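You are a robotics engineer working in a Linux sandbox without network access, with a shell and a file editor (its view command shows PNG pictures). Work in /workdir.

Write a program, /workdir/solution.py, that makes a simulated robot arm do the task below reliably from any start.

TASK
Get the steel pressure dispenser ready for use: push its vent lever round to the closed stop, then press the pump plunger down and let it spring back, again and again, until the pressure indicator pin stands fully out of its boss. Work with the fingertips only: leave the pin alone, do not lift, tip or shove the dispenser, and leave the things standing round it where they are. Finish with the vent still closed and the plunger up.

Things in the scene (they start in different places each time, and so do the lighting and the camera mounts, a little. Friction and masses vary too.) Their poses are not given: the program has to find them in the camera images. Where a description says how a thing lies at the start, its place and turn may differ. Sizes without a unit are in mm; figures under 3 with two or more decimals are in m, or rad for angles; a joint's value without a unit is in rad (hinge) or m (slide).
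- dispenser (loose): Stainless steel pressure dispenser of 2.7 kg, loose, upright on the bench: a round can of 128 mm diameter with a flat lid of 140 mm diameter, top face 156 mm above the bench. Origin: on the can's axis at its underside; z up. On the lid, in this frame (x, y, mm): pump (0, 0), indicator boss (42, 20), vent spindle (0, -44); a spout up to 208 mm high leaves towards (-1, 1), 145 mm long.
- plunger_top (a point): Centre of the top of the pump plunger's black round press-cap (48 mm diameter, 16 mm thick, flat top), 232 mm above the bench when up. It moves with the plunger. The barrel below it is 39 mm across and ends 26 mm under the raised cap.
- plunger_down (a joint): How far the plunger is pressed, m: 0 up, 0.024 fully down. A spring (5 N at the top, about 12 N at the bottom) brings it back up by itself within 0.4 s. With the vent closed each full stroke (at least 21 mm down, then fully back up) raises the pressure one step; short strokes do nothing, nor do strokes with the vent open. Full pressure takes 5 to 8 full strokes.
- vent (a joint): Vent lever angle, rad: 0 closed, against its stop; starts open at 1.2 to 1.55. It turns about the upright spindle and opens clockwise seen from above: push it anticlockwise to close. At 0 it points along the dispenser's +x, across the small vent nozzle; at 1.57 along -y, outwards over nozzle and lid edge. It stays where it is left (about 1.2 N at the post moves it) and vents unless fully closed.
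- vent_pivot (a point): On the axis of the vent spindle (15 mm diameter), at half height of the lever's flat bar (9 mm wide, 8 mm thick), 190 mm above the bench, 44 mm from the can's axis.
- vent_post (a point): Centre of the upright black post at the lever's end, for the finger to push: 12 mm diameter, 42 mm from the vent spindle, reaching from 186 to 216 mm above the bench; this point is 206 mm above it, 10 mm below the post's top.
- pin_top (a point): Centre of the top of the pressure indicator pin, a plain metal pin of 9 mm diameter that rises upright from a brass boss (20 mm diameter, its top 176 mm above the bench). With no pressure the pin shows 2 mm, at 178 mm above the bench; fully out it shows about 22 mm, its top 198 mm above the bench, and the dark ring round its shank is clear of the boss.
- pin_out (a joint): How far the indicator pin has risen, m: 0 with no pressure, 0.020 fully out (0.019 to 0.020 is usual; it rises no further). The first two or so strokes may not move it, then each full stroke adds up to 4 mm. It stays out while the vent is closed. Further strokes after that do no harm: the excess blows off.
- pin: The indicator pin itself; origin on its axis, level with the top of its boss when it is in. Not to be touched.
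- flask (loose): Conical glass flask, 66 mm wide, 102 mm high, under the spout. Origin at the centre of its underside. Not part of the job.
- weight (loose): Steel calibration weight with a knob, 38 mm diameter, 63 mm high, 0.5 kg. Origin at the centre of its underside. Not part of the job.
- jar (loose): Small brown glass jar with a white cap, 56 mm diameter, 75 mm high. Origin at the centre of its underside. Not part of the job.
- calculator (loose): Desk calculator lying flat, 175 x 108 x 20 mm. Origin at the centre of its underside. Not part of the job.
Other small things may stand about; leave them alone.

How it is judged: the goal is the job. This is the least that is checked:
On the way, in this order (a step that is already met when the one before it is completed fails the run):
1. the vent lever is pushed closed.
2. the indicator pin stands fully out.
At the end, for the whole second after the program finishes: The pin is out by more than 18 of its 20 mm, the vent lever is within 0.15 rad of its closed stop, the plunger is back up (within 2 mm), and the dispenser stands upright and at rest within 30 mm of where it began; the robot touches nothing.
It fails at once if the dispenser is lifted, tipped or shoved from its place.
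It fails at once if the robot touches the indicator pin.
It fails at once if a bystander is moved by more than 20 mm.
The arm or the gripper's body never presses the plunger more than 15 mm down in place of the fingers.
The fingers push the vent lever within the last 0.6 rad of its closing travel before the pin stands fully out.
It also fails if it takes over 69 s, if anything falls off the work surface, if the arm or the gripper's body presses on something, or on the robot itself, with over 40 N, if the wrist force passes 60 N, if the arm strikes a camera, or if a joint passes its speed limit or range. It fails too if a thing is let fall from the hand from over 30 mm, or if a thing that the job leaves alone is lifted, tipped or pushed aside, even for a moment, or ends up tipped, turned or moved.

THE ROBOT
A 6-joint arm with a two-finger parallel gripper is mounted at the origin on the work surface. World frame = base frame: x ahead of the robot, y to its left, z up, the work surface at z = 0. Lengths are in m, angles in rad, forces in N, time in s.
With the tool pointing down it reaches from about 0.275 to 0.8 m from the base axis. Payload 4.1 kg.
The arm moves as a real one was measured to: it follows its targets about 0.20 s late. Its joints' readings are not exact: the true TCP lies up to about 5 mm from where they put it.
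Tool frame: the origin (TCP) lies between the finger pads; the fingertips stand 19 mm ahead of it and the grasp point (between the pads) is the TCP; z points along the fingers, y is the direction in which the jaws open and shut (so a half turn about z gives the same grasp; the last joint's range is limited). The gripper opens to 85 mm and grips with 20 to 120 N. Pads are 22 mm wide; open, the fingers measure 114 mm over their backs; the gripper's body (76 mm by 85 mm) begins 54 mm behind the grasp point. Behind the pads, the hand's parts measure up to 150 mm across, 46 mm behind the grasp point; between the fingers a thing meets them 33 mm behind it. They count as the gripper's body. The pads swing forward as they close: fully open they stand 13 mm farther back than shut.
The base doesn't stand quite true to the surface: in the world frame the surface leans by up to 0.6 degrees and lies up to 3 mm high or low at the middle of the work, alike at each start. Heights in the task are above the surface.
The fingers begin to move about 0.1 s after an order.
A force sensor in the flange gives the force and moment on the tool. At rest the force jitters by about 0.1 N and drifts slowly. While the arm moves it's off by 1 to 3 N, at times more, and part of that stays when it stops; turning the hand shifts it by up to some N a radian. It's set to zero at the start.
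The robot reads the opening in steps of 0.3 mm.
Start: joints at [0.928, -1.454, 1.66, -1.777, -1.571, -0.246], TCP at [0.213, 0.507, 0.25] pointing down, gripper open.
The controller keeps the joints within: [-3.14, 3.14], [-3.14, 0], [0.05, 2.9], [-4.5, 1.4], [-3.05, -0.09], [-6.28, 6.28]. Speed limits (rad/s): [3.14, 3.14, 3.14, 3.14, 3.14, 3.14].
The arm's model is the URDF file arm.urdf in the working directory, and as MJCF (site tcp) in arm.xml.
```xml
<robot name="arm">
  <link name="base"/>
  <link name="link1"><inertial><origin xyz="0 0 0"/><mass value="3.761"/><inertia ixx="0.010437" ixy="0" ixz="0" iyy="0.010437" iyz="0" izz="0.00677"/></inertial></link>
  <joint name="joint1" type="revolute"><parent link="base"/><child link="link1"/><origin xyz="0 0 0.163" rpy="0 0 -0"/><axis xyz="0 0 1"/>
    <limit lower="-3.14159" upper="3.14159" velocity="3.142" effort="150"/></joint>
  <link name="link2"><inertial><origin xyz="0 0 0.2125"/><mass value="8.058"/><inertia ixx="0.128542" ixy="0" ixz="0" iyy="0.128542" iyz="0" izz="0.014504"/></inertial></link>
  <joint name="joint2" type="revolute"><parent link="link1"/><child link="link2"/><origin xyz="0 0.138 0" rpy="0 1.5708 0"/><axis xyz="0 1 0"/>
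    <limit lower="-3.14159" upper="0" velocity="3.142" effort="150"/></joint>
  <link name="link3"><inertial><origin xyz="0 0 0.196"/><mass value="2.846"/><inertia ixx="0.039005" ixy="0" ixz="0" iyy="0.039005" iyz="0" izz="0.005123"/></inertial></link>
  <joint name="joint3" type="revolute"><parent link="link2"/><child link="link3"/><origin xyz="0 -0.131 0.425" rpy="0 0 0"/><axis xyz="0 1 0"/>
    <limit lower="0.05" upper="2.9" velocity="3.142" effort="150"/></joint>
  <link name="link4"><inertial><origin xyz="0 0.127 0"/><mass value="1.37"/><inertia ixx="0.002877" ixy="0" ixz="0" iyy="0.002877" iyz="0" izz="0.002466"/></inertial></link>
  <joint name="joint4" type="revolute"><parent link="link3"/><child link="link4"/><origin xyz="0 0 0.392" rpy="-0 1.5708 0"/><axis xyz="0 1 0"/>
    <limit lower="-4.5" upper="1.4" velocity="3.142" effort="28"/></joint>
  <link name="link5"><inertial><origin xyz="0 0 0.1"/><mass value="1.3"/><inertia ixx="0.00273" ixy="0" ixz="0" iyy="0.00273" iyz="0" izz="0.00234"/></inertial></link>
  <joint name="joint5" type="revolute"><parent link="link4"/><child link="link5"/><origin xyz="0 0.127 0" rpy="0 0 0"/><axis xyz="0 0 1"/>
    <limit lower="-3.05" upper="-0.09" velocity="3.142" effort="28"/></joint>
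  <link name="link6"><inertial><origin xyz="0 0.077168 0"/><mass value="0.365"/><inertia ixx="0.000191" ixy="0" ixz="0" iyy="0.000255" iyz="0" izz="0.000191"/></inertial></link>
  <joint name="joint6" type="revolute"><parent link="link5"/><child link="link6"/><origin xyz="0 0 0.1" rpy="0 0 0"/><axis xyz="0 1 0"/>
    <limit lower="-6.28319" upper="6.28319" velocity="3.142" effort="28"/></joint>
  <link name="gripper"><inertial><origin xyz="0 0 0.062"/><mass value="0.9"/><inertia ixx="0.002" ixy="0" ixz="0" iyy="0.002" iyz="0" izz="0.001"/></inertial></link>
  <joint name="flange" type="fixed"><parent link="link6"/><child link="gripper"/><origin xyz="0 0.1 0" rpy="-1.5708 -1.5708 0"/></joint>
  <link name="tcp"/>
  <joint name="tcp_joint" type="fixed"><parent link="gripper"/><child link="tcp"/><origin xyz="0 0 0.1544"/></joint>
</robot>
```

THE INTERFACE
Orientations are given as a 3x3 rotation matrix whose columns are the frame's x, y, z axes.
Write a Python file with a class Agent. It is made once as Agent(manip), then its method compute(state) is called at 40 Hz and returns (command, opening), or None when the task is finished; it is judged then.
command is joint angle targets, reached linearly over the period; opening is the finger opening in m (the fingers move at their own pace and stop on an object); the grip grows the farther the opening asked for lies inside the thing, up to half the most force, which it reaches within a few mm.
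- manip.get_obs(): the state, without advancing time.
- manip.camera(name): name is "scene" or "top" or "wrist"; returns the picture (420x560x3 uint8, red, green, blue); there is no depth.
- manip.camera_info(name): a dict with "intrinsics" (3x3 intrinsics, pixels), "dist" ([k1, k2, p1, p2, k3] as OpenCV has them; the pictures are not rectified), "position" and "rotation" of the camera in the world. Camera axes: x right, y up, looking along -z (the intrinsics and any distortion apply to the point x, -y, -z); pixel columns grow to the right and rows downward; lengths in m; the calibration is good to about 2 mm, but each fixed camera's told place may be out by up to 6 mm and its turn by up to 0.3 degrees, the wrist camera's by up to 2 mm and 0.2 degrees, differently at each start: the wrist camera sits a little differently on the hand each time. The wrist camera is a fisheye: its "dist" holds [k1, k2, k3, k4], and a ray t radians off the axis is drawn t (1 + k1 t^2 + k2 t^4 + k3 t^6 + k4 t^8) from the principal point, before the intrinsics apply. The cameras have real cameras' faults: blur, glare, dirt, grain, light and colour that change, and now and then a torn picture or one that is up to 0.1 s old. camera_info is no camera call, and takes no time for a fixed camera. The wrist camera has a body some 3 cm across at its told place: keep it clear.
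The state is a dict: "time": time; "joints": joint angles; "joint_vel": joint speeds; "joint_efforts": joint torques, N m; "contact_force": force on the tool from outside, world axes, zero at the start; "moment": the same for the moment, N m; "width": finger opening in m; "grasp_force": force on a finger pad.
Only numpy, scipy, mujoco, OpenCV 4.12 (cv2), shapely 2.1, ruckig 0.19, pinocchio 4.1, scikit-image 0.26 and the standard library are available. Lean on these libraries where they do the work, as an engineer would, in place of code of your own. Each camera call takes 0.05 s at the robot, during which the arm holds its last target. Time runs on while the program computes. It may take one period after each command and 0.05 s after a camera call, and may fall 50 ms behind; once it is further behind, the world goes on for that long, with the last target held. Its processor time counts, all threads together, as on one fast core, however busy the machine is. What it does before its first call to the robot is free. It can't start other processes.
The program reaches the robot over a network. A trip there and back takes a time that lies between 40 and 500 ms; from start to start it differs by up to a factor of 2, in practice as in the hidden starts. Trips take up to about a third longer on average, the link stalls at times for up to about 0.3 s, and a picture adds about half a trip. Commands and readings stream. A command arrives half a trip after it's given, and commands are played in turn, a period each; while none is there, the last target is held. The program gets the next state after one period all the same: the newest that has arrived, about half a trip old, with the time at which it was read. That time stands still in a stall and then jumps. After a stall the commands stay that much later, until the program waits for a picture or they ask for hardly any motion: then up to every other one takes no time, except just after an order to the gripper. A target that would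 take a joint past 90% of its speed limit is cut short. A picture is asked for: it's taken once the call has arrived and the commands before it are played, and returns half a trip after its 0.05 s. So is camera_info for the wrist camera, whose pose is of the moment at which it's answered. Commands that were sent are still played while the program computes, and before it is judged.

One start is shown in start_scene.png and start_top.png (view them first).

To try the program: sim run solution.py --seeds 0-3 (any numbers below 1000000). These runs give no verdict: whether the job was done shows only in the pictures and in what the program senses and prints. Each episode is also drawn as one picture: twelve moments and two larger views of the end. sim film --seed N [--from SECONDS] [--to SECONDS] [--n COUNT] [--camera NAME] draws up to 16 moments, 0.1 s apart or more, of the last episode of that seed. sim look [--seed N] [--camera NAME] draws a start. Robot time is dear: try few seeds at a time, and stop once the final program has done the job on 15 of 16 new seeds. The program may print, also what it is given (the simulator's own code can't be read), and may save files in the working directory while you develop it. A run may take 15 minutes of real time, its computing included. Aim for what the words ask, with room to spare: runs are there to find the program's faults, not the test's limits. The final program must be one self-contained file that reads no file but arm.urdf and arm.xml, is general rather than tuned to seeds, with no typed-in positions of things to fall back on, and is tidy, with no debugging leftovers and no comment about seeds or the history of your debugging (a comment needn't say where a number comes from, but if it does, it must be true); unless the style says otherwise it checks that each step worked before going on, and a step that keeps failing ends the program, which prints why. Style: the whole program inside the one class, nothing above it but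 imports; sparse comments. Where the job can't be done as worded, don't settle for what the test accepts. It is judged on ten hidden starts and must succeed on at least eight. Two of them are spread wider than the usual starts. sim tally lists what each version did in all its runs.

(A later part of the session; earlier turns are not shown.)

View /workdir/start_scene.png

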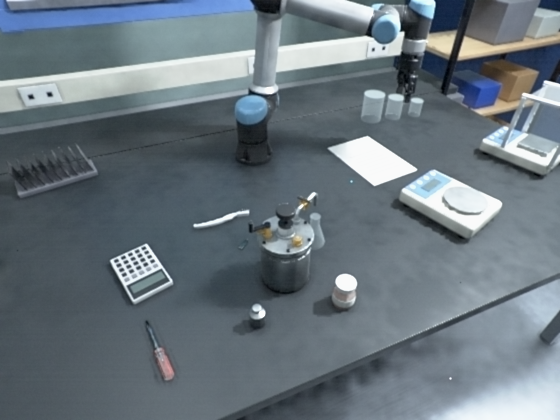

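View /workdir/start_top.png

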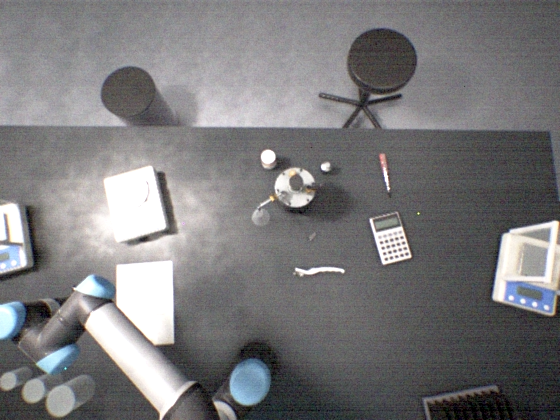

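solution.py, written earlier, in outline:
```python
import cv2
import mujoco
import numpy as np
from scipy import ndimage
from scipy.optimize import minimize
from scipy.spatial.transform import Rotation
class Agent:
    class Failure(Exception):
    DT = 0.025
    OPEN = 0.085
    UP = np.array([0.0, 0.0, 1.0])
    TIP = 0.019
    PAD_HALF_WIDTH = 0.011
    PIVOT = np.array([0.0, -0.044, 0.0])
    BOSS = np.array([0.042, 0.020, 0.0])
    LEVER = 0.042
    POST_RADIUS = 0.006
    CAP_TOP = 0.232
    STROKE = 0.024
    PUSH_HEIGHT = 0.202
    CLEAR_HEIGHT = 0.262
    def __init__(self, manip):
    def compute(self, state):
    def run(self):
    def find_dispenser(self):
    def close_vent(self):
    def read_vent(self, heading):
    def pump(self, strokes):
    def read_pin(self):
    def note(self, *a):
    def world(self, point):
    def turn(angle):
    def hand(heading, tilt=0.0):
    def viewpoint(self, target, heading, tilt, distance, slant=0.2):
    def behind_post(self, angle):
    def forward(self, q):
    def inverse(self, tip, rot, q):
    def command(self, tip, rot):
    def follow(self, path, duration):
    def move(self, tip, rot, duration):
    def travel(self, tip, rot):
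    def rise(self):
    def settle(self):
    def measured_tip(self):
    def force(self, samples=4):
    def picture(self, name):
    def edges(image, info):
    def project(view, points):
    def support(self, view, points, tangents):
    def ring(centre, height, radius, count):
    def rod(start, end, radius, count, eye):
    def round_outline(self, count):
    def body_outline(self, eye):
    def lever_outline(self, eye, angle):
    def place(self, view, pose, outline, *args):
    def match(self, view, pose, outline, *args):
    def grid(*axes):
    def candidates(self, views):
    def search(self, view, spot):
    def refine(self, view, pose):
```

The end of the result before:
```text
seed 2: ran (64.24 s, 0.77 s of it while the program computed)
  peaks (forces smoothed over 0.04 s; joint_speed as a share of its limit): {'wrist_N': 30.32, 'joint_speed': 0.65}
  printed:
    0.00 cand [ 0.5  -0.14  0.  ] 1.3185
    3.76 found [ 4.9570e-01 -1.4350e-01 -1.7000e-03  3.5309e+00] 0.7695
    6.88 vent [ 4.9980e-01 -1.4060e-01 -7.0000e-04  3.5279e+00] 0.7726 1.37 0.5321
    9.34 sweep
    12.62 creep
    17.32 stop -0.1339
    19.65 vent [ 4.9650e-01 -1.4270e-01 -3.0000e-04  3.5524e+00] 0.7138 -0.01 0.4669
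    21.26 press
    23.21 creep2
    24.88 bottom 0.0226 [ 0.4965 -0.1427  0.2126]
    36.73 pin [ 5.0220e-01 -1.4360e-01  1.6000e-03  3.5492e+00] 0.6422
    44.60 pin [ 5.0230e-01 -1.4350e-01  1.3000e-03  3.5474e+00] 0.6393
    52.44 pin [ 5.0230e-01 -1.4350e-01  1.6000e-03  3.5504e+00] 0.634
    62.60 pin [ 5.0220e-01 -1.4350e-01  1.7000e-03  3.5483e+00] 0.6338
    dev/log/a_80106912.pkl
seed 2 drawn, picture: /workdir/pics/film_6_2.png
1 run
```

```bash
cd /workdir; python -c "import matplotlib; print(matplotlib.__version__)"; cat > dev/tr.py <<'E'
import sys,pickle,numpy as np
sys.path.insert(0,'.')
from solution import Agent
a=Agent(None); L=pickle.load(open(sys.argv[1],'rb')); t0,t1,k=float(sys.argv[2]),float(sys.argv[3]),int(sys.argv[4])
S=[s for s in L['steps'] if t0<=s[0]['time']<=t1]; R=S[len(S)//2][2]; o=S[0][1]
for st,tip,rot,q in S[::k]:
    p,_=a.forward(st['joints'])
    print(f"{st['time']:.3f}",'cmd',((tip-o)@R*1e3).round(1),'meas',((p-o)@R*1e3).round(2),'F',(st['contact_force']@R).round(1),'M',(st['moment']@R).round(2),f"{np.abs(st['joints']-q).max():.4f} {st['width']:.4f} {st['grasp_force']:.0f}")
E
python dev/tr.py dev/log/a_80106912.pkl 9 18 4;  python dev/tr.py dev/log/a_80106912.pkl 21.2 28.5 3
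python -c "
import cv2,numpy as np,pickle
L=pickle.load(open('dev/log/a_80106912.pkl','rb'))
ims=[cv2.resize(v[2]['image'][:300,110:450,::-1],None,fx=2,fy=2,interpolation=cv2.INTER_CUBIC) for v in L['views'][3:]]
cv2.imwrite('dev/a.png',np.vstack([np.hstack(ims[:3]),np.hstack(ims[3:6])]))
"
```

View /workdir/dev/a.png

```text
9.000 cmd [0. 0. 0.] meas [-0.01  0.02 -3.31] F [-3.4  1.8 -0. ] M [ 0.02  0.04 -0.03] 0.0093 0.0000 0
9.100 cmd [0. 0. 0.] meas [-0.01  0.02 -1.32] F [-3.3  1.6 -0.2] M [ 0.02  0.03 -0.03] 0.0038 0.0000 0
9.200 cmd [0. 0. 0.] meas [-0.01  0.01 -0.51] F [-3.3  1.6 -0.1] M [ 0.02  0.04 -0.04] 0.0015 0.0000 0
9.300 cmd [0. 0. 0.] meas [ 0.    0.   -0.19] F [-3.1  1.6 -0.1] M [ 0.03  0.04 -0.03] 0.0006 0.0000 0
9.400 cmd [-0.1  0.1  0. ] meas [-0.    0.01 -0.07] F [-3.2  1.6 -0.3] M [ 0.02  0.02 -0.02] 0.0032 0.0000 0
9.492 cmd [-0.3  0.7  0. ] meas [-0.    0.   -0.03] F [-3.2  1.7 -0.2] M [ 0.02  0.04 -0.03] 0.0176 0.0000 0
9.600 cmd [-0.6  1.8  0. ] meas [-0.01  0.05 -0.02] F [-2.9  1.6 -0.2] M [ 0.02  0.04 -0.04] 0.0420 0.0000 0
9.617 cmd [-1.1  3.4  0. ] meas [-0.01  0.08 -0.01] F [-3.1  1.6 -0.2] M [ 0.02  0.04 -0.03] 0.0781 0.0000 0
9.800 cmd [-1.7  5.4  0. ] meas [-0.31  0.87  0.  ] F [-3.   1.5 -0.3] M [ 0.01  0.03 -0.03] 0.1065 0.0000 0
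9.900 cmd [-2.2  7.8  0. ] meas [-0.49  1.38  0.  ] F [-3.1  1.5 -0.1] M [ 0.03  0.04 -0.03] 0.1519 0.0000 0
9.992 cmd [-2.6 10.7  0. ] meas [-0.76  2.21  0.01] F [-3.3  1.6 -0.4] M [ 0.02  0.04 -0.04] 0.1984 0.0000 0
10.100 cmd [-2.9 13.9  0. ] meas [-1.22  3.79  0.  ] F [-2.9  1.2  0.3] M [ 0.04  0.04 -0.02] 0.2362 0.0000 0
10.192 cmd [-2.9 17.5  0. ] meas [-1.66  5.6   0.01] F [-2.8  1.9  0.1] M [ 0.03  0.04 -0.02] 0.2768 0.0000 0
10.300 cmd [-2.7 21.3  0. ] meas [-2.18  8.22 -0.01] F [-2.7  1.2  0.5] M [ 0.02  0.03 -0.02] 0.3048 0.0000 0
10.400 cmd [-2.  25.3  0. ] meas [-2.59 11.11  0.04] F [-3.3  2.2  0.1] M [ 0.02  0.03 -0.01] 0.3330 0.0000 0
10.500 cmd [-1.  29.3  0. ] meas [-2.77e+00  1.43e+01 -1.00e-02] F [-3.3  2.1 -0.2] M [ 0.03  0.04 -0.02] 0.3566 0.0000 0
10.592 cmd [ 0.4 33.3  0. ] meas [-2.760e+00  1.752e+01 -1.000e-02] F [-3.1  2.   0. ] M [ 0.02  0.05 -0.02] 0.3823 0.0000 0
10.700 cmd [ 2.2 37.1  0. ] meas [-2.48 21.51 -0.04] F [-5.5  0.2  0.2] M [ 0.35 -0.33  0.01] 0.3884 0.0000 1
10.800 cmd [ 4.3 40.7  0. ] meas [-1.970e+00  2.544e+01  2.000e-02] F [-5.4  2.  -0.5] M [ 0.2  -0.65  0.01] 0.3959 0.0000 1
10.892 cmd [ 6.7 44.   0. ] meas [-1.04 29.07  0.03] F [-5.4  2.3 -0.8] M [ 0.14 -0.63  0.01] 0.4056 0.0000 1
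11.000 cmd [ 9.2 47.   0. ] meas [ 0.49 33.33  0.04] F [-5.3  2.5  0.1] M [ 0.07 -0.63  0.02] 0.3927 0.0000 1
11.092 cmd [11.8 49.6  0. ] meas [ 2.1  36.8   0.04] F [-5.5  3.4 -0.4] M [ 0.01 -0.62  0.02] 0.3903 0.0000 1
11.192 cmd [14.4 51.8  0. ] meas [4.190e+00 4.038e+01 2.000e-02] F [-4.9  3.6 -1. ] M [-0.04 -0.6   0.02] 0.3734 0.0000 1
11.292 cmd [16.9 53.6  0. ] meas [6.49e+00 4.37e+01 4.00e-02] F [-5.3  4.  -0.5] M [-0.11 -0.58  0.03] 0.3507 0.0000 1
11.400 cmd [19.2 55.1  0. ] meas [ 9.19 46.92  0.07] F [-4.2  4.  -0.5] M [-0.16 -0.54  0.04] 0.3148 0.0000 1
11.500 cmd [21.2 56.2  0. ] meas [11.77 49.5   0.08] F [-4.3  4.5  0.2] M [-0.2  -0.51  0.02] 0.2822 0.0000 1
11.583 cmd [22.9 57.   0. ] meas [13.89 51.36  0.09] F [-3.9  4.   0.8] M [-0.22 -0.49  0.03] 0.2585 0.0000 1
11.700 cmd [24.2 57.6  0. ] meas [16.75 53.51  0.08] F [-4.   4.5 -0. ] M [-0.24 -0.45  0.04] 0.2048 0.0000 1
11.783 cmd [25. 58.  0.] meas [18.63 54.75  0.09] F [-3.5  4.5 -0.6] M [-0.26 -0.42  0.03] 0.1715 0.0000 1
11.900 cmd [25.3 58.1  0. ] meas [20.95 56.12  0.09] F [-3.2  4.9 -0.5] M [-0.26 -0.38  0.04] 0.1155 0.0000 1
12.000 cmd [25.3 58.1  0. ] meas [22.56 56.98  0.08] F [-2.9  4.6 -0.4] M [-0.27 -0.34  0.04] 0.0716 0.0000 1
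12.100 cmd [25.3 58.1  0. ] meas [23.78 57.57  0.09] F [-3.1  4.8  0.3] M [-0.29 -0.33  0.03] 0.0388 0.0000 1
12.200 cmd [25.3 58.1  0. ] meas [24.56 57.92  0.09] F [-2.8  4.8  0. ] M [-0.29 -0.31  0.04] 0.0178 0.0000 1
12.300 cmd [25.3 58.1  0. ] meas [24.95 58.1   0.09] F [-2.9  4.6  0. ] M [-0.26 -0.31  0.04] 0.0074 0.0000 1
12.400 cmd [25.3 58.1  0. ] meas [25.12 58.18  0.09] F [-2.8  4.7 -0. ] M [-0.28 -0.3   0.04] 0.0029 0.0000 1
12.492 cmd [25.3 58.1  0. ] meas [25.18 58.2   0.09] F [-2.5  4.6  0.2] M [-0.26 -0.3   0.03] 0.0012 0.0000 1
12.600 cmd [25.3 58.1  0. ] meas [25.2  58.21  0.09] F [-2.6  4.8  0.3] M [-0.28 -0.3   0.05] 0.0004 0.0000 1
12.700 cmd [25.6 58.2  0. ] meas [25.22 58.22  0.09] F [-2.5  4.7 -0.1] M [-0.28 -0.31  0.03] 0.0007 0.0000 1
12.783 cmd [25.9 58.3  0. ] meas [25.22 58.22  0.09] F [-2.7  4.7  0.1] M [-0.27 -0.31  0.03] 0.0013 0.0000 1
12.900 cmd [26.2 58.4  0. ] meas [25.3  58.25  0.1 ] F [-2.9  4.6  0.2] M [-0.24 -0.32  0.04] 0.0018 0.0000 1
13.000 cmd [26.5 58.6  0. ] meas [25.48 58.31  0.09] F [-2.5  4.1  0.4] M [-0.17 -0.3   0.03] 0.0021 0.0000 1
13.100 cmd [26.8 58.7  0. ] meas [25.74 58.38  0.09] F [-2.7  3.8  0.3] M [-0.06 -0.27  0.03] 0.0022 0.0000 1
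13.192 cmd [27.1 58.8  0. ] meas [26.   58.46  0.08] F [-2.3  3.6  0.8] M [ 0.04 -0.27  0.02] 0.0023 0.0000 1
13.300 cmd [27.4 58.9  0. ] meas [26.32 58.55  0.08] F [-2.7  3.4  0.6] M [ 0.16 -0.25  0.02] 0.0023 -0.0000 0
13.400 cmd [27.7 59.   0. ] meas [26.63 58.64  0.06] F [-2.3  3.   0.4] M [ 0.21 -0.23  0.01] 0.0023 -0.0000 0
13.500 cmd [28.  59.1  0. ] meas [26.92 58.74  0.06] F [-2.4  3.   0.5] M [ 0.21 -0.24  0.01] 0.0023 -0.0000 0
13.592 cmd [28.3 59.2  0. ] meas [2.721e+01 5.883e+01 5.000e-02] F [-2.3  3.4  0.6] M [ 0.26 -0.22  0.02] 0.0023 -0.0000 0
13.692 cmd [28.6 59.3  0. ] meas [2.752e+01 5.893e+01 4.000e-02] F [-2.4  2.8  0.4] M [ 0.26 -0.24  0.01] 0.0023 -0.0000 0
13.792 cmd [28.9 59.4  0. ] meas [2.783e+01 5.902e+01 2.000e-02] F [-2.2  2.8  0.6] M [ 0.27 -0.24  0.01] 0.0023 -0.0000 0
13.900 cmd [29.2 59.5  0. ] meas [2.816e+01 5.913e+01 1.000e-02] F [-2.6  2.4  0.3] M [ 0.27 -0.24  0.01] 0.0023 -0.0000 1
14.000 cmd [29.5 59.6  0. ] meas [2.846e+01 5.922e+01 1.000e-02] F [-2.4  2.7  0.4] M [ 0.28 -0.25  0.02] 0.0023 -0.0000 1
14.100 cmd [29.9 59.7  0. ] meas [2.877e+01 5.932e+01 1.000e-02] F [-2.5  2.4  0.2] M [ 0.29 -0.25  0.02] 0.0023 -0.0000 1
14.183 cmd [30.2 59.8  0. ] meas [2.902e+01 5.940e+01 2.000e-02] F [-2.7  2.5  0.4] M [ 0.3  -0.27  0.02] 0.0024 -0.0000 1
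14.300 cmd [30.5 59.9  0. ] meas [2.939e+01 5.950e+01 1.000e-02] F [-2.8  2.2  0.2] M [ 0.3  -0.28  0.02] 0.0023 -0.0000 1
14.400 cmd [30.8 59.9  0. ] meas [2.970e+01 5.959e+01 1.000e-02] F [-2.6  2.4  0.4] M [ 0.31 -0.26  0.03] 0.0022 -0.0000 1
14.492 cmd [31.1 60.   0. ] meas [29.99 59.67  0.  ] F [-2.8  2.4  0.1] M [ 0.29 -0.28  0.01] 0.0023 -0.0000 1
14.600 cmd [31.4 60.1  0. ] meas [3.031e+01 5.976e+01 1.000e-02] F [-2.9  2.4  0.2] M [ 0.32 -0.29  0.01] 0.0022 -0.0000 1
14.692 cmd [31.7 60.2  0. ] meas [3.060e+01 5.983e+01 1.000e-02] F [-2.9  2.4  0.2] M [ 0.28 -0.28  0.01] 0.0023 -0.0000 1
14.792 cmd [32.  60.2  0. ] meas [3.091e+01 5.992e+01 2.000e-02] F [-2.6  2.7  0.2] M [ 0.31 -0.28  0.01] 0.0023 -0.0000 1
14.892 cmd [32.4 60.3  0. ] meas [31.23 60.    0.  ] F [-3.1  2.6  0.3] M [ 0.3  -0.28  0.01] 0.0023 -0.0000 1
15.000 cmd [32.7 60.4  0. ] meas [3.157e+01 6.008e+01 1.000e-02] F [-3.1  2.4  0.2] M [ 0.31 -0.29  0.02] 0.0022 -0.0000 1
15.100 cmd [33.  60.5  0. ] meas [3.187e+01 6.016e+01 1.000e-02] F [-3.3  2.8  0.1] M [ 0.31 -0.29  0.01] 0.0022 -0.0000 1
15.200 cmd [33.3 60.5  0. ] meas [3.220e+01 6.023e+01 1.000e-02] F [-3.2  2.6  0.3] M [ 0.3  -0.29  0.02] 0.0022 -0.0000 1
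15.292 cmd [33.6 60.6  0. ] meas [3.249e+01 6.030e+01 2.000e-02] F [-2.9  2.7  0. ] M [ 0.33 -0.29  0.02] 0.0022 -0.0000 1
15.400 cmd [33.9 60.6  0. ] meas [3.283e+01 6.037e+01 1.000e-02] F [-3.1  2.6 -0.1] M [ 0.31 -0.29  0.01] 0.0022 -0.0000 1
15.500 cmd [34.3 60.7  0. ] meas [3.315e+01 6.044e+01 1.000e-02] F [-3.3  2.6 -0.1] M [ 0.32 -0.29  0.01] 0.0022 -0.0000 1
15.600 cmd [34.6 60.8  0. ] meas [3.345e+01 6.049e+01 1.000e-02] F [-3.1  2.9  0. ] M [ 0.31 -0.3   0.02] 0.0022 -0.0000 1
15.700 cmd [34.9 60.8  0. ] meas [3.378e+01 6.056e+01 2.000e-02] F [-3.   2.5 -0.1] M [ 0.32 -0.3   0.01] 0.0022 -0.0000 1
15.800 cmd [35.2 60.9  0. ] meas [3.409e+01 6.061e+01 1.000e-02] F [-3.2  2.5 -0.1] M [ 0.33 -0.3   0.02] 0.0021 -0.0000 1
15.900 cmd [35.5 60.9  0. ] meas [3.441e+01 6.067e+01 2.000e-02] F [-3.4  2.4  0.1] M [ 0.34 -0.3   0.02] 0.0021 -0.0000 1
16.000 cmd [35.9 61.   0. ] meas [34.73 60.72  0.  ] F [-3.2  2.8  0.1] M [ 0.34 -0.31  0.02] 0.0021 -0.0000 1
16.092 cmd [36.2 61.   0. ] meas [3.503e+01 6.077e+01 1.000e-02] F [-3.4  2.6 -0.2] M [ 0.35 -0.31  0.02] 0.0022 -0.0000 1
16.192 cmd [36.5 61.1  0. ] meas [35.35 60.82  0.  ] F [-3.2  2.5 -0.2] M [ 0.33 -0.31  0.02] 0.0021 -0.0000 1
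16.300 cmd [36.8 61.1  0. ] meas [3.569e+01 6.087e+01 1.000e-02] F [-3.1  2.4 -0.3] M [ 0.35 -0.31  0.01] 0.0021 -0.0000 1
16.400 cmd [37.1 61.1  0. ] meas [3.600e+01 6.091e+01 1.000e-02] F [-3.1  2.3  0.1] M [ 0.34 -0.32  0.  ] 0.0021 0.0000 1
16.500 cmd [37.5 61.2  0. ] meas [36.33 60.96  0.  ] F [-2.9  2.2  0. ] M [ 0.35 -0.31  0.01] 0.0021 0.0000 1
16.600 cmd [37.8 61.2  0. ] meas [36.64 60.99  0.  ] F [-3.1  2.5 -0.1] M [ 0.34 -0.32  0.01] 0.0021 0.0000 1
16.700 cmd [38.1 61.2  0. ] meas [3.689e+01 6.101e+01 1.000e-02] F [-5.1  2.2 -0.6] M [ 0.39 -0.78  0.01] 0.0021 0.0000 2
16.792 cmd [38.4 61.3  0. ] meas [3.709e+01 6.108e+01 3.000e-02] F [-5.2  3.2 -0.9] M [ 0.14 -0.91  0.02] 0.0022 0.0000 2
16.792 cmd [38.8 61.3  0. ] meas [3.709e+01 6.108e+01 3.000e-02] F [-5.2  3.2 -0.9] M [ 0.14 -0.91  0.02] 0.0028 0.0000 2
17.000 cmd [39.1 61.3  0. ] meas [3.767e+01 6.123e+01 5.000e-02] F [-5.6  4.5 -1.5] M [-0.19 -1.07  0.04] 0.0022 0.0000 2
17.100 cmd [39.4 61.3  0. ] meas [3.783e+01 6.127e+01 6.000e-02] F [-6.1  4.7 -1.6] M [-0.26 -1.09  0.03] 0.0025 0.0000 2
17.192 cmd [39.7 61.4  0. ] meas [3.802e+01 6.130e+01 5.000e-02] F [-5.9  5.2 -1.7] M [-0.32 -1.1   0.04] 0.0027 0.0000 2
17.300 cmd [40.  61.4  0. ] meas [3.835e+01 6.134e+01 5.000e-02] F [-6.2  5.5 -1.8] M [-0.4  -1.12  0.04] 0.0027 0.0000 2
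17.400 cmd [39.2 61.4  0. ] meas [38.8  61.39  0.07] F [-6.2  5.8 -1.7] M [-0.47 -1.12  0.04] 0.0008 0.0000 2
17.500 cmd [37.  61.4  0. ] meas [39.23 61.44  0.07] F [-5.9  5.6 -1.6] M [-0.5  -1.1   0.05] 0.0044 0.0000 2
17.600 cmd [34.9 61.4  0. ] meas [39.21 61.43  0.07] F [-4.6  5.3 -1.4] M [-0.41 -0.79  0.04] 0.0080 0.0000 2
17.683 cmd [34.  61.4  0. ] meas [3.879e+01 6.139e+01 1.000e-02] F [-1.4  3.9  0.4] M [0.05 0.04 0.02] 0.0084 0.0000 0
17.792 cmd [34.  61.4 -3. ] meas [3.715e+01 6.137e+01 1.000e-02] F [-1.2  4.   0. ] M [0.04 0.02 0.02] 0.0086 0.0000 0
17.900 cmd [ 34.   61.4 -11.3] meas [ 3.546e+01  6.138e+01 -6.000e-02] F [-1.3  4.1  0.1] M [0.05 0.01 0.02] 0.0308 0.0000 0
18.000 cmd [ 34.   61.4 -23.3] meas [34.59 61.42 -1.32] F [-1.1  3.8  0.5] M [0.05 0.02 0.  ] 0.0596 0.0000 0
21.208 cmd [0. 0. 0.] meas [-0.28  0.07 -0.09] F [-2.2  3.6 -0.3] M [0.03 0.04 0.02] 0.0006 0.0000 0
21.275 cmd [0.  0.  0.1] meas [-0.15  0.04 -0.04] F [-2.4  3.5 -0.1] M [0.03 0.03 0.03] 0.0004 0.0000 0
21.358 cmd [0.  0.  0.5] meas [-0.07  0.01 -0.02] F [-2.2  3.7 -0.3] M [0.03 0.04 0.03] 0.0013 0.0000 0
21.425 cmd [0.  0.  1.2] meas [-0.03  0.01  0.  ] F [-2.3  3.5 -0.1] M [0.03 0.04 0.03] 0.0032 0.0000 0
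21.508 cmd [0.  0.  2.3] meas [-0.01  0.    0.06] F [-2.2  3.4  0. ] M [0.04 0.03 0.01] 0.0056 0.0000 0
21.583 cmd [0.  0.  3.6] meas [-0.   -0.    0.27] F [-2.2  3.7 -0.1] M [0.03 0.03 0.03] 0.0086 0.0000 0
21.658 cmd [0.  0.  5.2] meas [ 0.01 -0.01  0.68] F [-2.   3.5 -0.4] M [0.03 0.02 0.02] 0.0115 0.0000 0
21.733 cmd [0. 0. 7.] meas [ 0.01 -0.01  1.39] F [-2.1  3.4 -0.4] M [0.02 0.03 0.04] 0.0144 0.0000 0
21.808 cmd [0. 0. 9.] meas [ 0.02 -0.01  2.39] F [-1.8  3.5 -0. ] M [0.03 0.04 0.02] 0.0169 0.0000 0
21.883 cmd [ 0.   0.  11.1] meas [ 0.01 -0.02  3.65] F [-1.   3.6 -0.8] M [0.02 0.03 0.01] 0.0191 0.0000 0
21.958 cmd [ 0.   0.  13.3] meas [ 0.02 -0.01  5.18] F [-1.2  3.6 -0.4] M [0.03 0.03 0.04] 0.0208 0.0000 0
22.033 cmd [ 0.   0.  15.5] meas [ 0.01 -0.02  6.91] F [-1.3  3.3 -0.5] M [0.02 0.02 0.02] 0.0221 0.0000 0
22.108 cmd [ 0.   0.  17.6] meas [ 0.06 -0.08  8.61] F [-3.4  4.7 -6.5] M [-0.32 -0.51  0.02] 0.0227 -0.0000 3
22.183 cmd [ 0.   0.  19.7] meas [ 0.06 -0.08 10.45] F [-4.   4.7 -7.2] M [-0.31 -0.53  0.02] 0.0229 -0.0000 3
22.258 cmd [ 0.   0.  21.6] meas [ 0.06 -0.11 12.49] F [-3.5  4.9 -7.3] M [-0.3  -0.59  0.01] 0.0225 -0.0000 3
22.333 cmd [ 0.   0.  23.4] meas [ 0.05 -0.12 14.6 ] F [-3.9  4.6 -7.9] M [-0.29 -0.64  0.01] 0.0215 -0.0000 4
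22.408 cmd [ 0.   0.  24.9] meas [ 0.05 -0.13 16.68] F [-3.6  4.9 -8.5] M [-0.3  -0.68  0.02] 0.0199 -0.0000 4
22.483 cmd [ 0.   0.  26.1] meas [ 0.05 -0.15 18.67] F [-4.1  4.8 -8.2] M [-0.3  -0.75  0.01] 0.0179 -0.0000 4
22.558 cmd [ 0.   0.  27.1] meas [ 0.04 -0.17 20.53] F [-4.3  4.8 -9. ] M [-0.29 -0.8   0.02] 0.0155 -0.0000 4
22.633 cmd [ 0.   0.  27.7] meas [ 0.04 -0.18 22.22] F [-4.7  4.9 -9.8] M [-0.3  -0.86  0.02] 0.0126 -0.0000 5
22.708 cmd [ 0.  0. 28.] meas [ 0.04 -0.19 23.69] F [ -5.    4.9 -10.2] M [-0.3  -0.88  0.02] 0.0094 -0.0000 5
22.775 cmd [ 0.  0. 28.] meas [ 0.04 -0.19 24.81] F [ -4.6   5.  -10.4] M [-0.29 -0.91  0.01] 0.0066 -0.0000 5
22.858 cmd [ 0.  0. 28.] meas [ 0.04 -0.21 25.88] F [ -5.3   4.8 -10.4] M [-0.29 -0.92  0.02] 0.0037 -0.0000 5
22.925 cmd [ 0.  0. 28.] meas [ 0.03 -0.21 26.47] F [ -5.    4.7 -10.3] M [-0.29 -0.94  0.02] 0.0023 -0.0000 5
23.000 cmd [ 0.  0. 28.] meas [ 0.03 -0.21 26.87] F [ -5.1   5.  -10.8] M [-0.29 -0.95  0.02] 0.0014 -0.0000 5
23.075 cmd [ 0.  0. 28.] meas [ 0.04 -0.21 27.07] F [ -5.2   4.7 -10.6] M [-0.31 -0.95  0.02] 0.0010 -0.0000 5
23.158 cmd [ 0.  0. 28.] meas [ 0.04 -0.21 27.18] F [ -5.2   4.8 -10.9] M [-0.3  -0.95  0.02] 0.0009 -0.0000 5
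23.233 cmd [ 0.   0.  28.1] meas [ 0.04 -0.22 27.23] F [ -5.3   4.6 -10.8] M [-0.3  -0.96  0.01] 0.0010 -0.0000 5
23.300 cmd [ 0.   0.  28.4] meas [ 0.04 -0.22 27.25] F [ -5.2   4.7 -10.9] M [-0.3  -0.95  0.01] 0.0014 -0.0000 5
23.383 cmd [ 0.   0.  28.7] meas [ 0.03 -0.21 27.27] F [ -5.3   4.7 -10.8] M [-0.31 -0.96  0.01] 0.0020 -0.0000 5
23.458 cmd [ 0.  0. 29.] meas [ 0.03 -0.22 27.33] F [ -5.3   4.9 -10.9] M [-0.31 -0.98  0.02] 0.0025 -0.0000 5
23.533 cmd [ 0.   0.  29.3] meas [ 0.04 -0.22 27.49] F [ -5.1   4.7 -10.9] M [-0.32 -0.98  0.02] 0.0028 -0.0000 5
23.608 cmd [ 0.   0.  29.6] meas [ 0.04 -0.22 27.72] F [ -5.4   4.7 -10.9] M [-0.32 -0.99  0.03] 0.0030 -0.0000 5
23.683 cmd [ 0.   0.  29.9] meas [ 0.04 -0.22 27.98] F [ -5.3   4.7 -11.1] M [-0.32 -0.99  0.03] 0.0031 -0.0000 5
23.758 cmd [ 0.   0.  30.2] meas [ 0.03 -0.22 28.26] F [ -5.6   4.9 -11.1] M [-0.32 -1.01  0.01] 0.0031 -0.0000 5
23.833 cmd [ 0.   0.  30.5] meas [ 0.03 -0.22 28.55] F [ -5.2   4.8 -11.3] M [-0.31 -1.01  0.03] 0.0031 -0.0000 5
23.908 cmd [ 0.   0.  30.8] meas [ 0.03 -0.22 28.84] F [ -5.4   5.  -11.5] M [-0.3  -1.02  0.02] 0.0032 -0.0000 5
23.983 cmd [ 0.   0.  31.1] meas [ 0.03 -0.23 29.13] F [ -5.4   5.1 -11.4] M [-0.32 -1.02  0.03] 0.0032 -0.0000 5
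24.058 cmd [ 0.   0.  31.4] meas [ 0.03 -0.23 29.42] F [ -5.4   4.9 -11.5] M [-0.31 -1.04  0.03] 0.0032 -0.0000 5
24.133 cmd [ 0.   0.  31.7] meas [ 0.03 -0.24 29.72] F [ -5.5   4.7 -11.6] M [-0.31 -1.05  0.02] 0.0032 -0.0000 5
24.208 cmd [ 0.  0. 32.] meas [ 3.000e-02 -2.400e-01  3.002e+01] F [ -5.6   4.7 -11.6] M [-0.3  -1.05  0.02] 0.0032 -0.0000 5
24.242 cmd [ 0.   0.  32.3] meas [ 0.04 -0.23 30.15] F [ -5.6   4.6 -11.6] M [-0.31 -1.05  0.02] 0.0036 -0.0000 5
24.358 cmd [ 0.   0.  32.6] meas [ 0.04 -0.25 30.61] F [ -5.6   4.6 -11.7] M [-0.31 -1.07  0.02] 0.0032 -0.0000 5
24.433 cmd [ 0.   0.  32.9] meas [ 2.00e-02 -2.40e-01  3.09e+01] F [ -5.5   4.8 -11.6] M [-0.31 -1.08  0.02] 0.0032 -0.0000 6
24.508 cmd [ 0.   0.  33.2] meas [ 3.000e-02 -2.500e-01  3.117e+01] F [ -5.4   4.7 -11.7] M [-0.31 -1.1   0.02] 0.0033 -0.0000 6
24.583 cmd [ 0.   0.  33.5] meas [ 0.04 -0.25 31.44] F [ -5.3   4.7 -11.8] M [-0.31 -1.1   0.02] 0.0033 -0.0000 6
24.658 cmd [ 0.   0.  33.8] meas [ 3.000e-02 -2.500e-01  3.173e+01] F [ -5.5   4.7 -12. ] M [-0.32 -1.09  0.02] 0.0033 -0.0000 6
24.733 cmd [ 0.   0.  34.1] meas [ 0.04 -0.25 32.03] F [ -6.    5.2 -14.6] M [-0.42 -1.29  0.02] 0.0033 -0.0000 7
24.800 cmd [ 0.   0.  34.4] meas [ 0.07 -0.29 32.07] F [ -7.5   6.2 -17.7] M [-0.73 -1.64  0.02] 0.0035 0.0000 9
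24.883 cmd [ 0.   0.  34.4] meas [ 0.1  -0.32 32.14] F [ -8.9   7.3 -21.8] M [-1.04 -2.    0.02] 0.0030 0.0000 11
24.958 cmd [ 0.   0.  31.4] meas [ 0.12 -0.34 32.21] F [ -9.9   8.2 -25.2] M [-1.3  -2.32  0.02] 0.0059 0.0000 12
25.033 cmd [ 0.   0.  25.5] meas [ 0.15 -0.37 32.26] F [-11.    9.3 -28.9] M [-1.56 -2.64  0.03] 0.0221 0.0000 14
25.058 cmd [ 0.   0.  17.9] meas [ 0.16 -0.38 32.28] F [-11.2   9.5 -29.5] M [-1.63 -2.7   0.02] 0.0420 0.0000 14
25.058 cmd [ 0.   0.  10.3] meas [ 0.16 -0.38 32.28] F [-11.2   9.5 -29.5] M [-1.63 -2.7   0.02] 0.0617 0.0000 14
25.258 cmd [0.  0.  4.3] meas [ 1.000e-02 -2.100e-01  3.012e+01] F [-5.3  4.7 -9.9] M [-0.33 -1.08  0.01] 0.0689 -0.0000 5
25.333 cmd [0.  0.  1.3] meas [-0.   -0.2  28.18] F [-4.4  4.7 -8.3] M [-0.2  -0.85  0.02] 0.0712 -0.0000 5
25.408 cmd [0.  0.  1.1] meas [-0.   -0.17 24.52] F [-4.9  4.6 -7.4] M [-0.2  -0.72  0.02] 0.0618 -0.0000 4
25.483 cmd [0.  0.  1.1] meas [ 1.000e-02 -1.400e-01  1.914e+01] F [-4.3  5.5 -6.7] M [-0.31 -0.71  0.02] 0.0475 -0.0000 3
25.558 cmd [0.  0.  1.1] meas [ 0.05 -0.12 13.16] F [-3.9  5.4 -6.1] M [-0.44 -0.71  0.02] 0.0319 -0.0000 3
25.633 cmd [0.  0.  1.1] meas [ 0.06 -0.09  8.01] F [-4.   5.4 -5.1] M [-0.48 -0.63  0.01] 0.0186 -0.0000 2
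25.708 cmd [0.  0.  1.1] meas [ 0.11 -0.09  4.77] F [-1.6  3.7 -0.2] M [0.05 0.03 0.02] 0.0102 0.0000 0
25.783 cmd [0.  0.  1.1] meas [ 0.07 -0.05  2.99] F [-1.8  3.2  0.1] M [0.04 0.04 0.02] 0.0052 0.0000 0
25.858 cmd [0.  0.  1.1] meas [ 0.04 -0.03  2.05] F [-1.4  3.4  0.4] M [0.03 0.03 0.01] 0.0026 0.0000 0
25.925 cmd [0.  0.  1.1] meas [ 0.03 -0.02  1.62] F [-1.5  3.1  0.1] M [0.04 0.03 0.02] 0.0014 0.0000 0
26.000 cmd [0.  0.  1.1] meas [ 0.01 -0.01  1.38] F [-1.6  3.3  0.2] M [0.03 0.03 0.02] 0.0007 0.0000 0
26.083 cmd [0.  0.  1.2] meas [ 0.02 -0.01  1.25] F [-1.4  3.5  0.1] M [0.04 0.03 0.03] 0.0001 0.0000 0
26.158 cmd [0.  0.  2.6] meas [ 0.   -0.    1.19] F [-1.6  3.4  0.4] M [0.03 0.02 0.02] 0.0037 0.0000 0
26.233 cmd [0.  0.  5.5] meas [ 0.01 -0.    1.17] F [-1.3  3.4  0.1] M [0.03 0.03 0.02] 0.0113 0.0000 0
26.308 cmd [0.  0.  9.6] meas [ 0.01 -0.01  1.29] F [-1.3  3.6  0.1] M [0.03 0.03 0.02] 0.0215 0.0000 0
26.367 cmd [ 0.   0.  14.5] meas [ 0.02 -0.02  1.79] F [-1.5  3.5  0.3] M [0.03 0.02 0.02] 0.0326 0.0000 0
26.367 cmd [ 0.   0.  19.5] meas [ 0.02 -0.02  1.79] F [-1.5  3.5  0.3] M [0.03 0.02 0.02] 0.0456 0.0000 0
26.533 cmd [ 0.   0.  24.1] meas [ 0.01 -0.01  6.48] F [-1.5  3.6 -0. ] M [0.04 0.03 0.01] 0.0456 0.0000 0
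26.608 cmd [ 0.   0.  27.9] meas [ 0.07 -0.07  8.46] F [-2.9  4.1 -6. ] M [-0.18 -0.37  0.02] 0.0499 -0.0000 3
26.683 cmd [ 0.   0.  30.3] meas [ 0.09 -0.1   9.87] F [-3.6  5.1 -7. ] M [-0.34 -0.57 -0.  ] 0.0519 -0.0000 3
26.750 cmd [ 0.   0.  31.1] meas [ 0.05 -0.1  12.12] F [-3.9  5.4 -7.8] M [-0.42 -0.74 -0.  ] 0.0482 -0.0000 3
26.825 cmd [ 0.   0.  31.1] meas [ 0.06 -0.13 15.58] F [-4.8  5.6 -9.5] M [-0.49 -0.89  0.01] 0.0390 -0.0000 4
26.908 cmd [ 0.   0.  31.1] meas [ 0.04 -0.16 19.96] F [-5.2  5.4 -9.8] M [-0.44 -0.99  0.01] 0.0276 -0.0000 5
26.983 cmd [ 0.   0.  31.1] meas [ 0.04 -0.17 23.67] F [-5.8  5.5 -9.9] M [-0.4  -1.02  0.01] 0.0180 -0.0000 5
27.058 cmd [ 0.   0.  31.1] meas [ 2.000e-02 -2.000e-01  2.657e+01] F [ -5.6   4.8 -10.7] M [-0.34 -1.03  0.02] 0.0103 -0.0000 5
27.125 cmd [ 0.   0.  31.1] meas [ 0.05 -0.23 28.22] F [ -5.4   4.6 -10.6] M [-0.26 -0.96  0.01] 0.0058 -0.0000 5
27.208 cmd [ 0.   0.  31.1] meas [ 0.04 -0.24 29.37] F [ -5.1   4.5 -11.1] M [-0.27 -0.99  0.02] 0.0027 -0.0000 6
27.283 cmd [ 0.   0.  31.1] meas [ 0.05 -0.24 29.88] F [ -5.5   4.6 -11.1] M [-0.29 -1.02  0.01] 0.0017 -0.0000 6
27.358 cmd [ 0.   0.  31.1] meas [ 0.04 -0.25 30.12] F [ -5.6   4.6 -11.2] M [-0.29 -1.04  0.02] 0.0012 -0.0000 6
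27.433 cmd [ 0.   0.  31.1] meas [ 0.04 -0.25 30.23] F [ -5.5   4.9 -11.6] M [-0.29 -1.04  0.02] 0.0010 -0.0000 6
27.492 cmd [ 0.   0.  31.1] meas [ 0.04 -0.25 30.29] F [ -5.4   4.6 -11.5] M [-0.3  -1.05  0.01] 0.0010 -0.0000 6
27.583 cmd [ 0.  0. 31.] meas [ 0.05 -0.24 30.33] F [ -5.5   4.9 -11.3] M [-0.3  -1.06  0.01] 0.0009 -0.0000 6
27.658 cmd [ 0.   0.  28.3] meas [ 0.04 -0.24 30.35] F [ -5.4   4.8 -11.5] M [-0.29 -1.05  0.01] 0.0075 -0.0000 6
27.733 cmd [ 0.  0. 23.] meas [ 0.04 -0.25 30.34] F [ -5.5   4.9 -11.4] M [-0.3  -1.03  0.02] 0.0213 -0.0000 6
27.800 cmd [ 0.   0.  16.1] meas [ 1.000e-02 -2.200e-01  3.015e+01] F [ -5.1   4.7 -11. ] M [-0.28 -1.    0.02] 0.0383 -0.0000 5
27.883 cmd [0.  0.  9.3] meas [ 1.00e-02 -2.00e-01  2.87e+01] F [-4.6  4.8 -9.6] M [-0.18 -0.85  0.03] 0.0519 -0.0000 5
27.950 cmd [0. 0. 4.] meas [ 1.000e-02 -1.800e-01  2.601e+01] F [-4.7  4.2 -8.1] M [-0.18 -0.74  0.02] 0.0584 -0.0000 4
28.033 cmd [0.  0.  1.3] meas [ 2.000e-02 -1.600e-01  2.084e+01] F [-3.9  4.3 -6.5] M [-0.25 -0.69  0.02] 0.0516 -0.0000 4
28.108 cmd [0.  0.  1.1] meas [ 0.05 -0.13 15.25] F [-4.3  5.2 -6.3] M [-0.35 -0.66  0.02] 0.0374 -0.0000 3
28.183 cmd [0.  0.  1.1] meas [ 0.08 -0.1   9.85] F [-3.9  5.6 -5.4] M [-0.44 -0.62  0.01] 0.0235 -0.0000 3
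28.258 cmd [0.  0.  1.1] meas [ 0.1 -0.1  5.9] F [-1.3  3.4 -0. ] M [0.03 0.03 0.02] 0.0132 -0.0000 0
28.333 cmd [0.  0.  1.1] meas [ 0.08 -0.07  3.61] F [-1.5  3.7 -0. ] M [0.05 0.02 0.01] 0.0069 0.0000 0
28.358 cmd [0.  0.  1.1] meas [ 0.07 -0.06  3.11] F [-1.6  3.6 -0. ] M [0.03 0.03 0.02] 0.0055 0.0000 0
28.483 cmd [0.  0.  1.1] meas [ 0.03 -0.02  1.74] F [-1.8  3.3  0.1] M [0.04 0.03 0.02] 0.0018 0.0000 0
Traceback (most recent call last):
  File "<string>", line 1, in <module>
    import matplotlib; print(matplotlib.__version__)
    ^^^^^^^^^^^^^^^^^
ModuleNotFoundError: No module named 'matplotlib'
```

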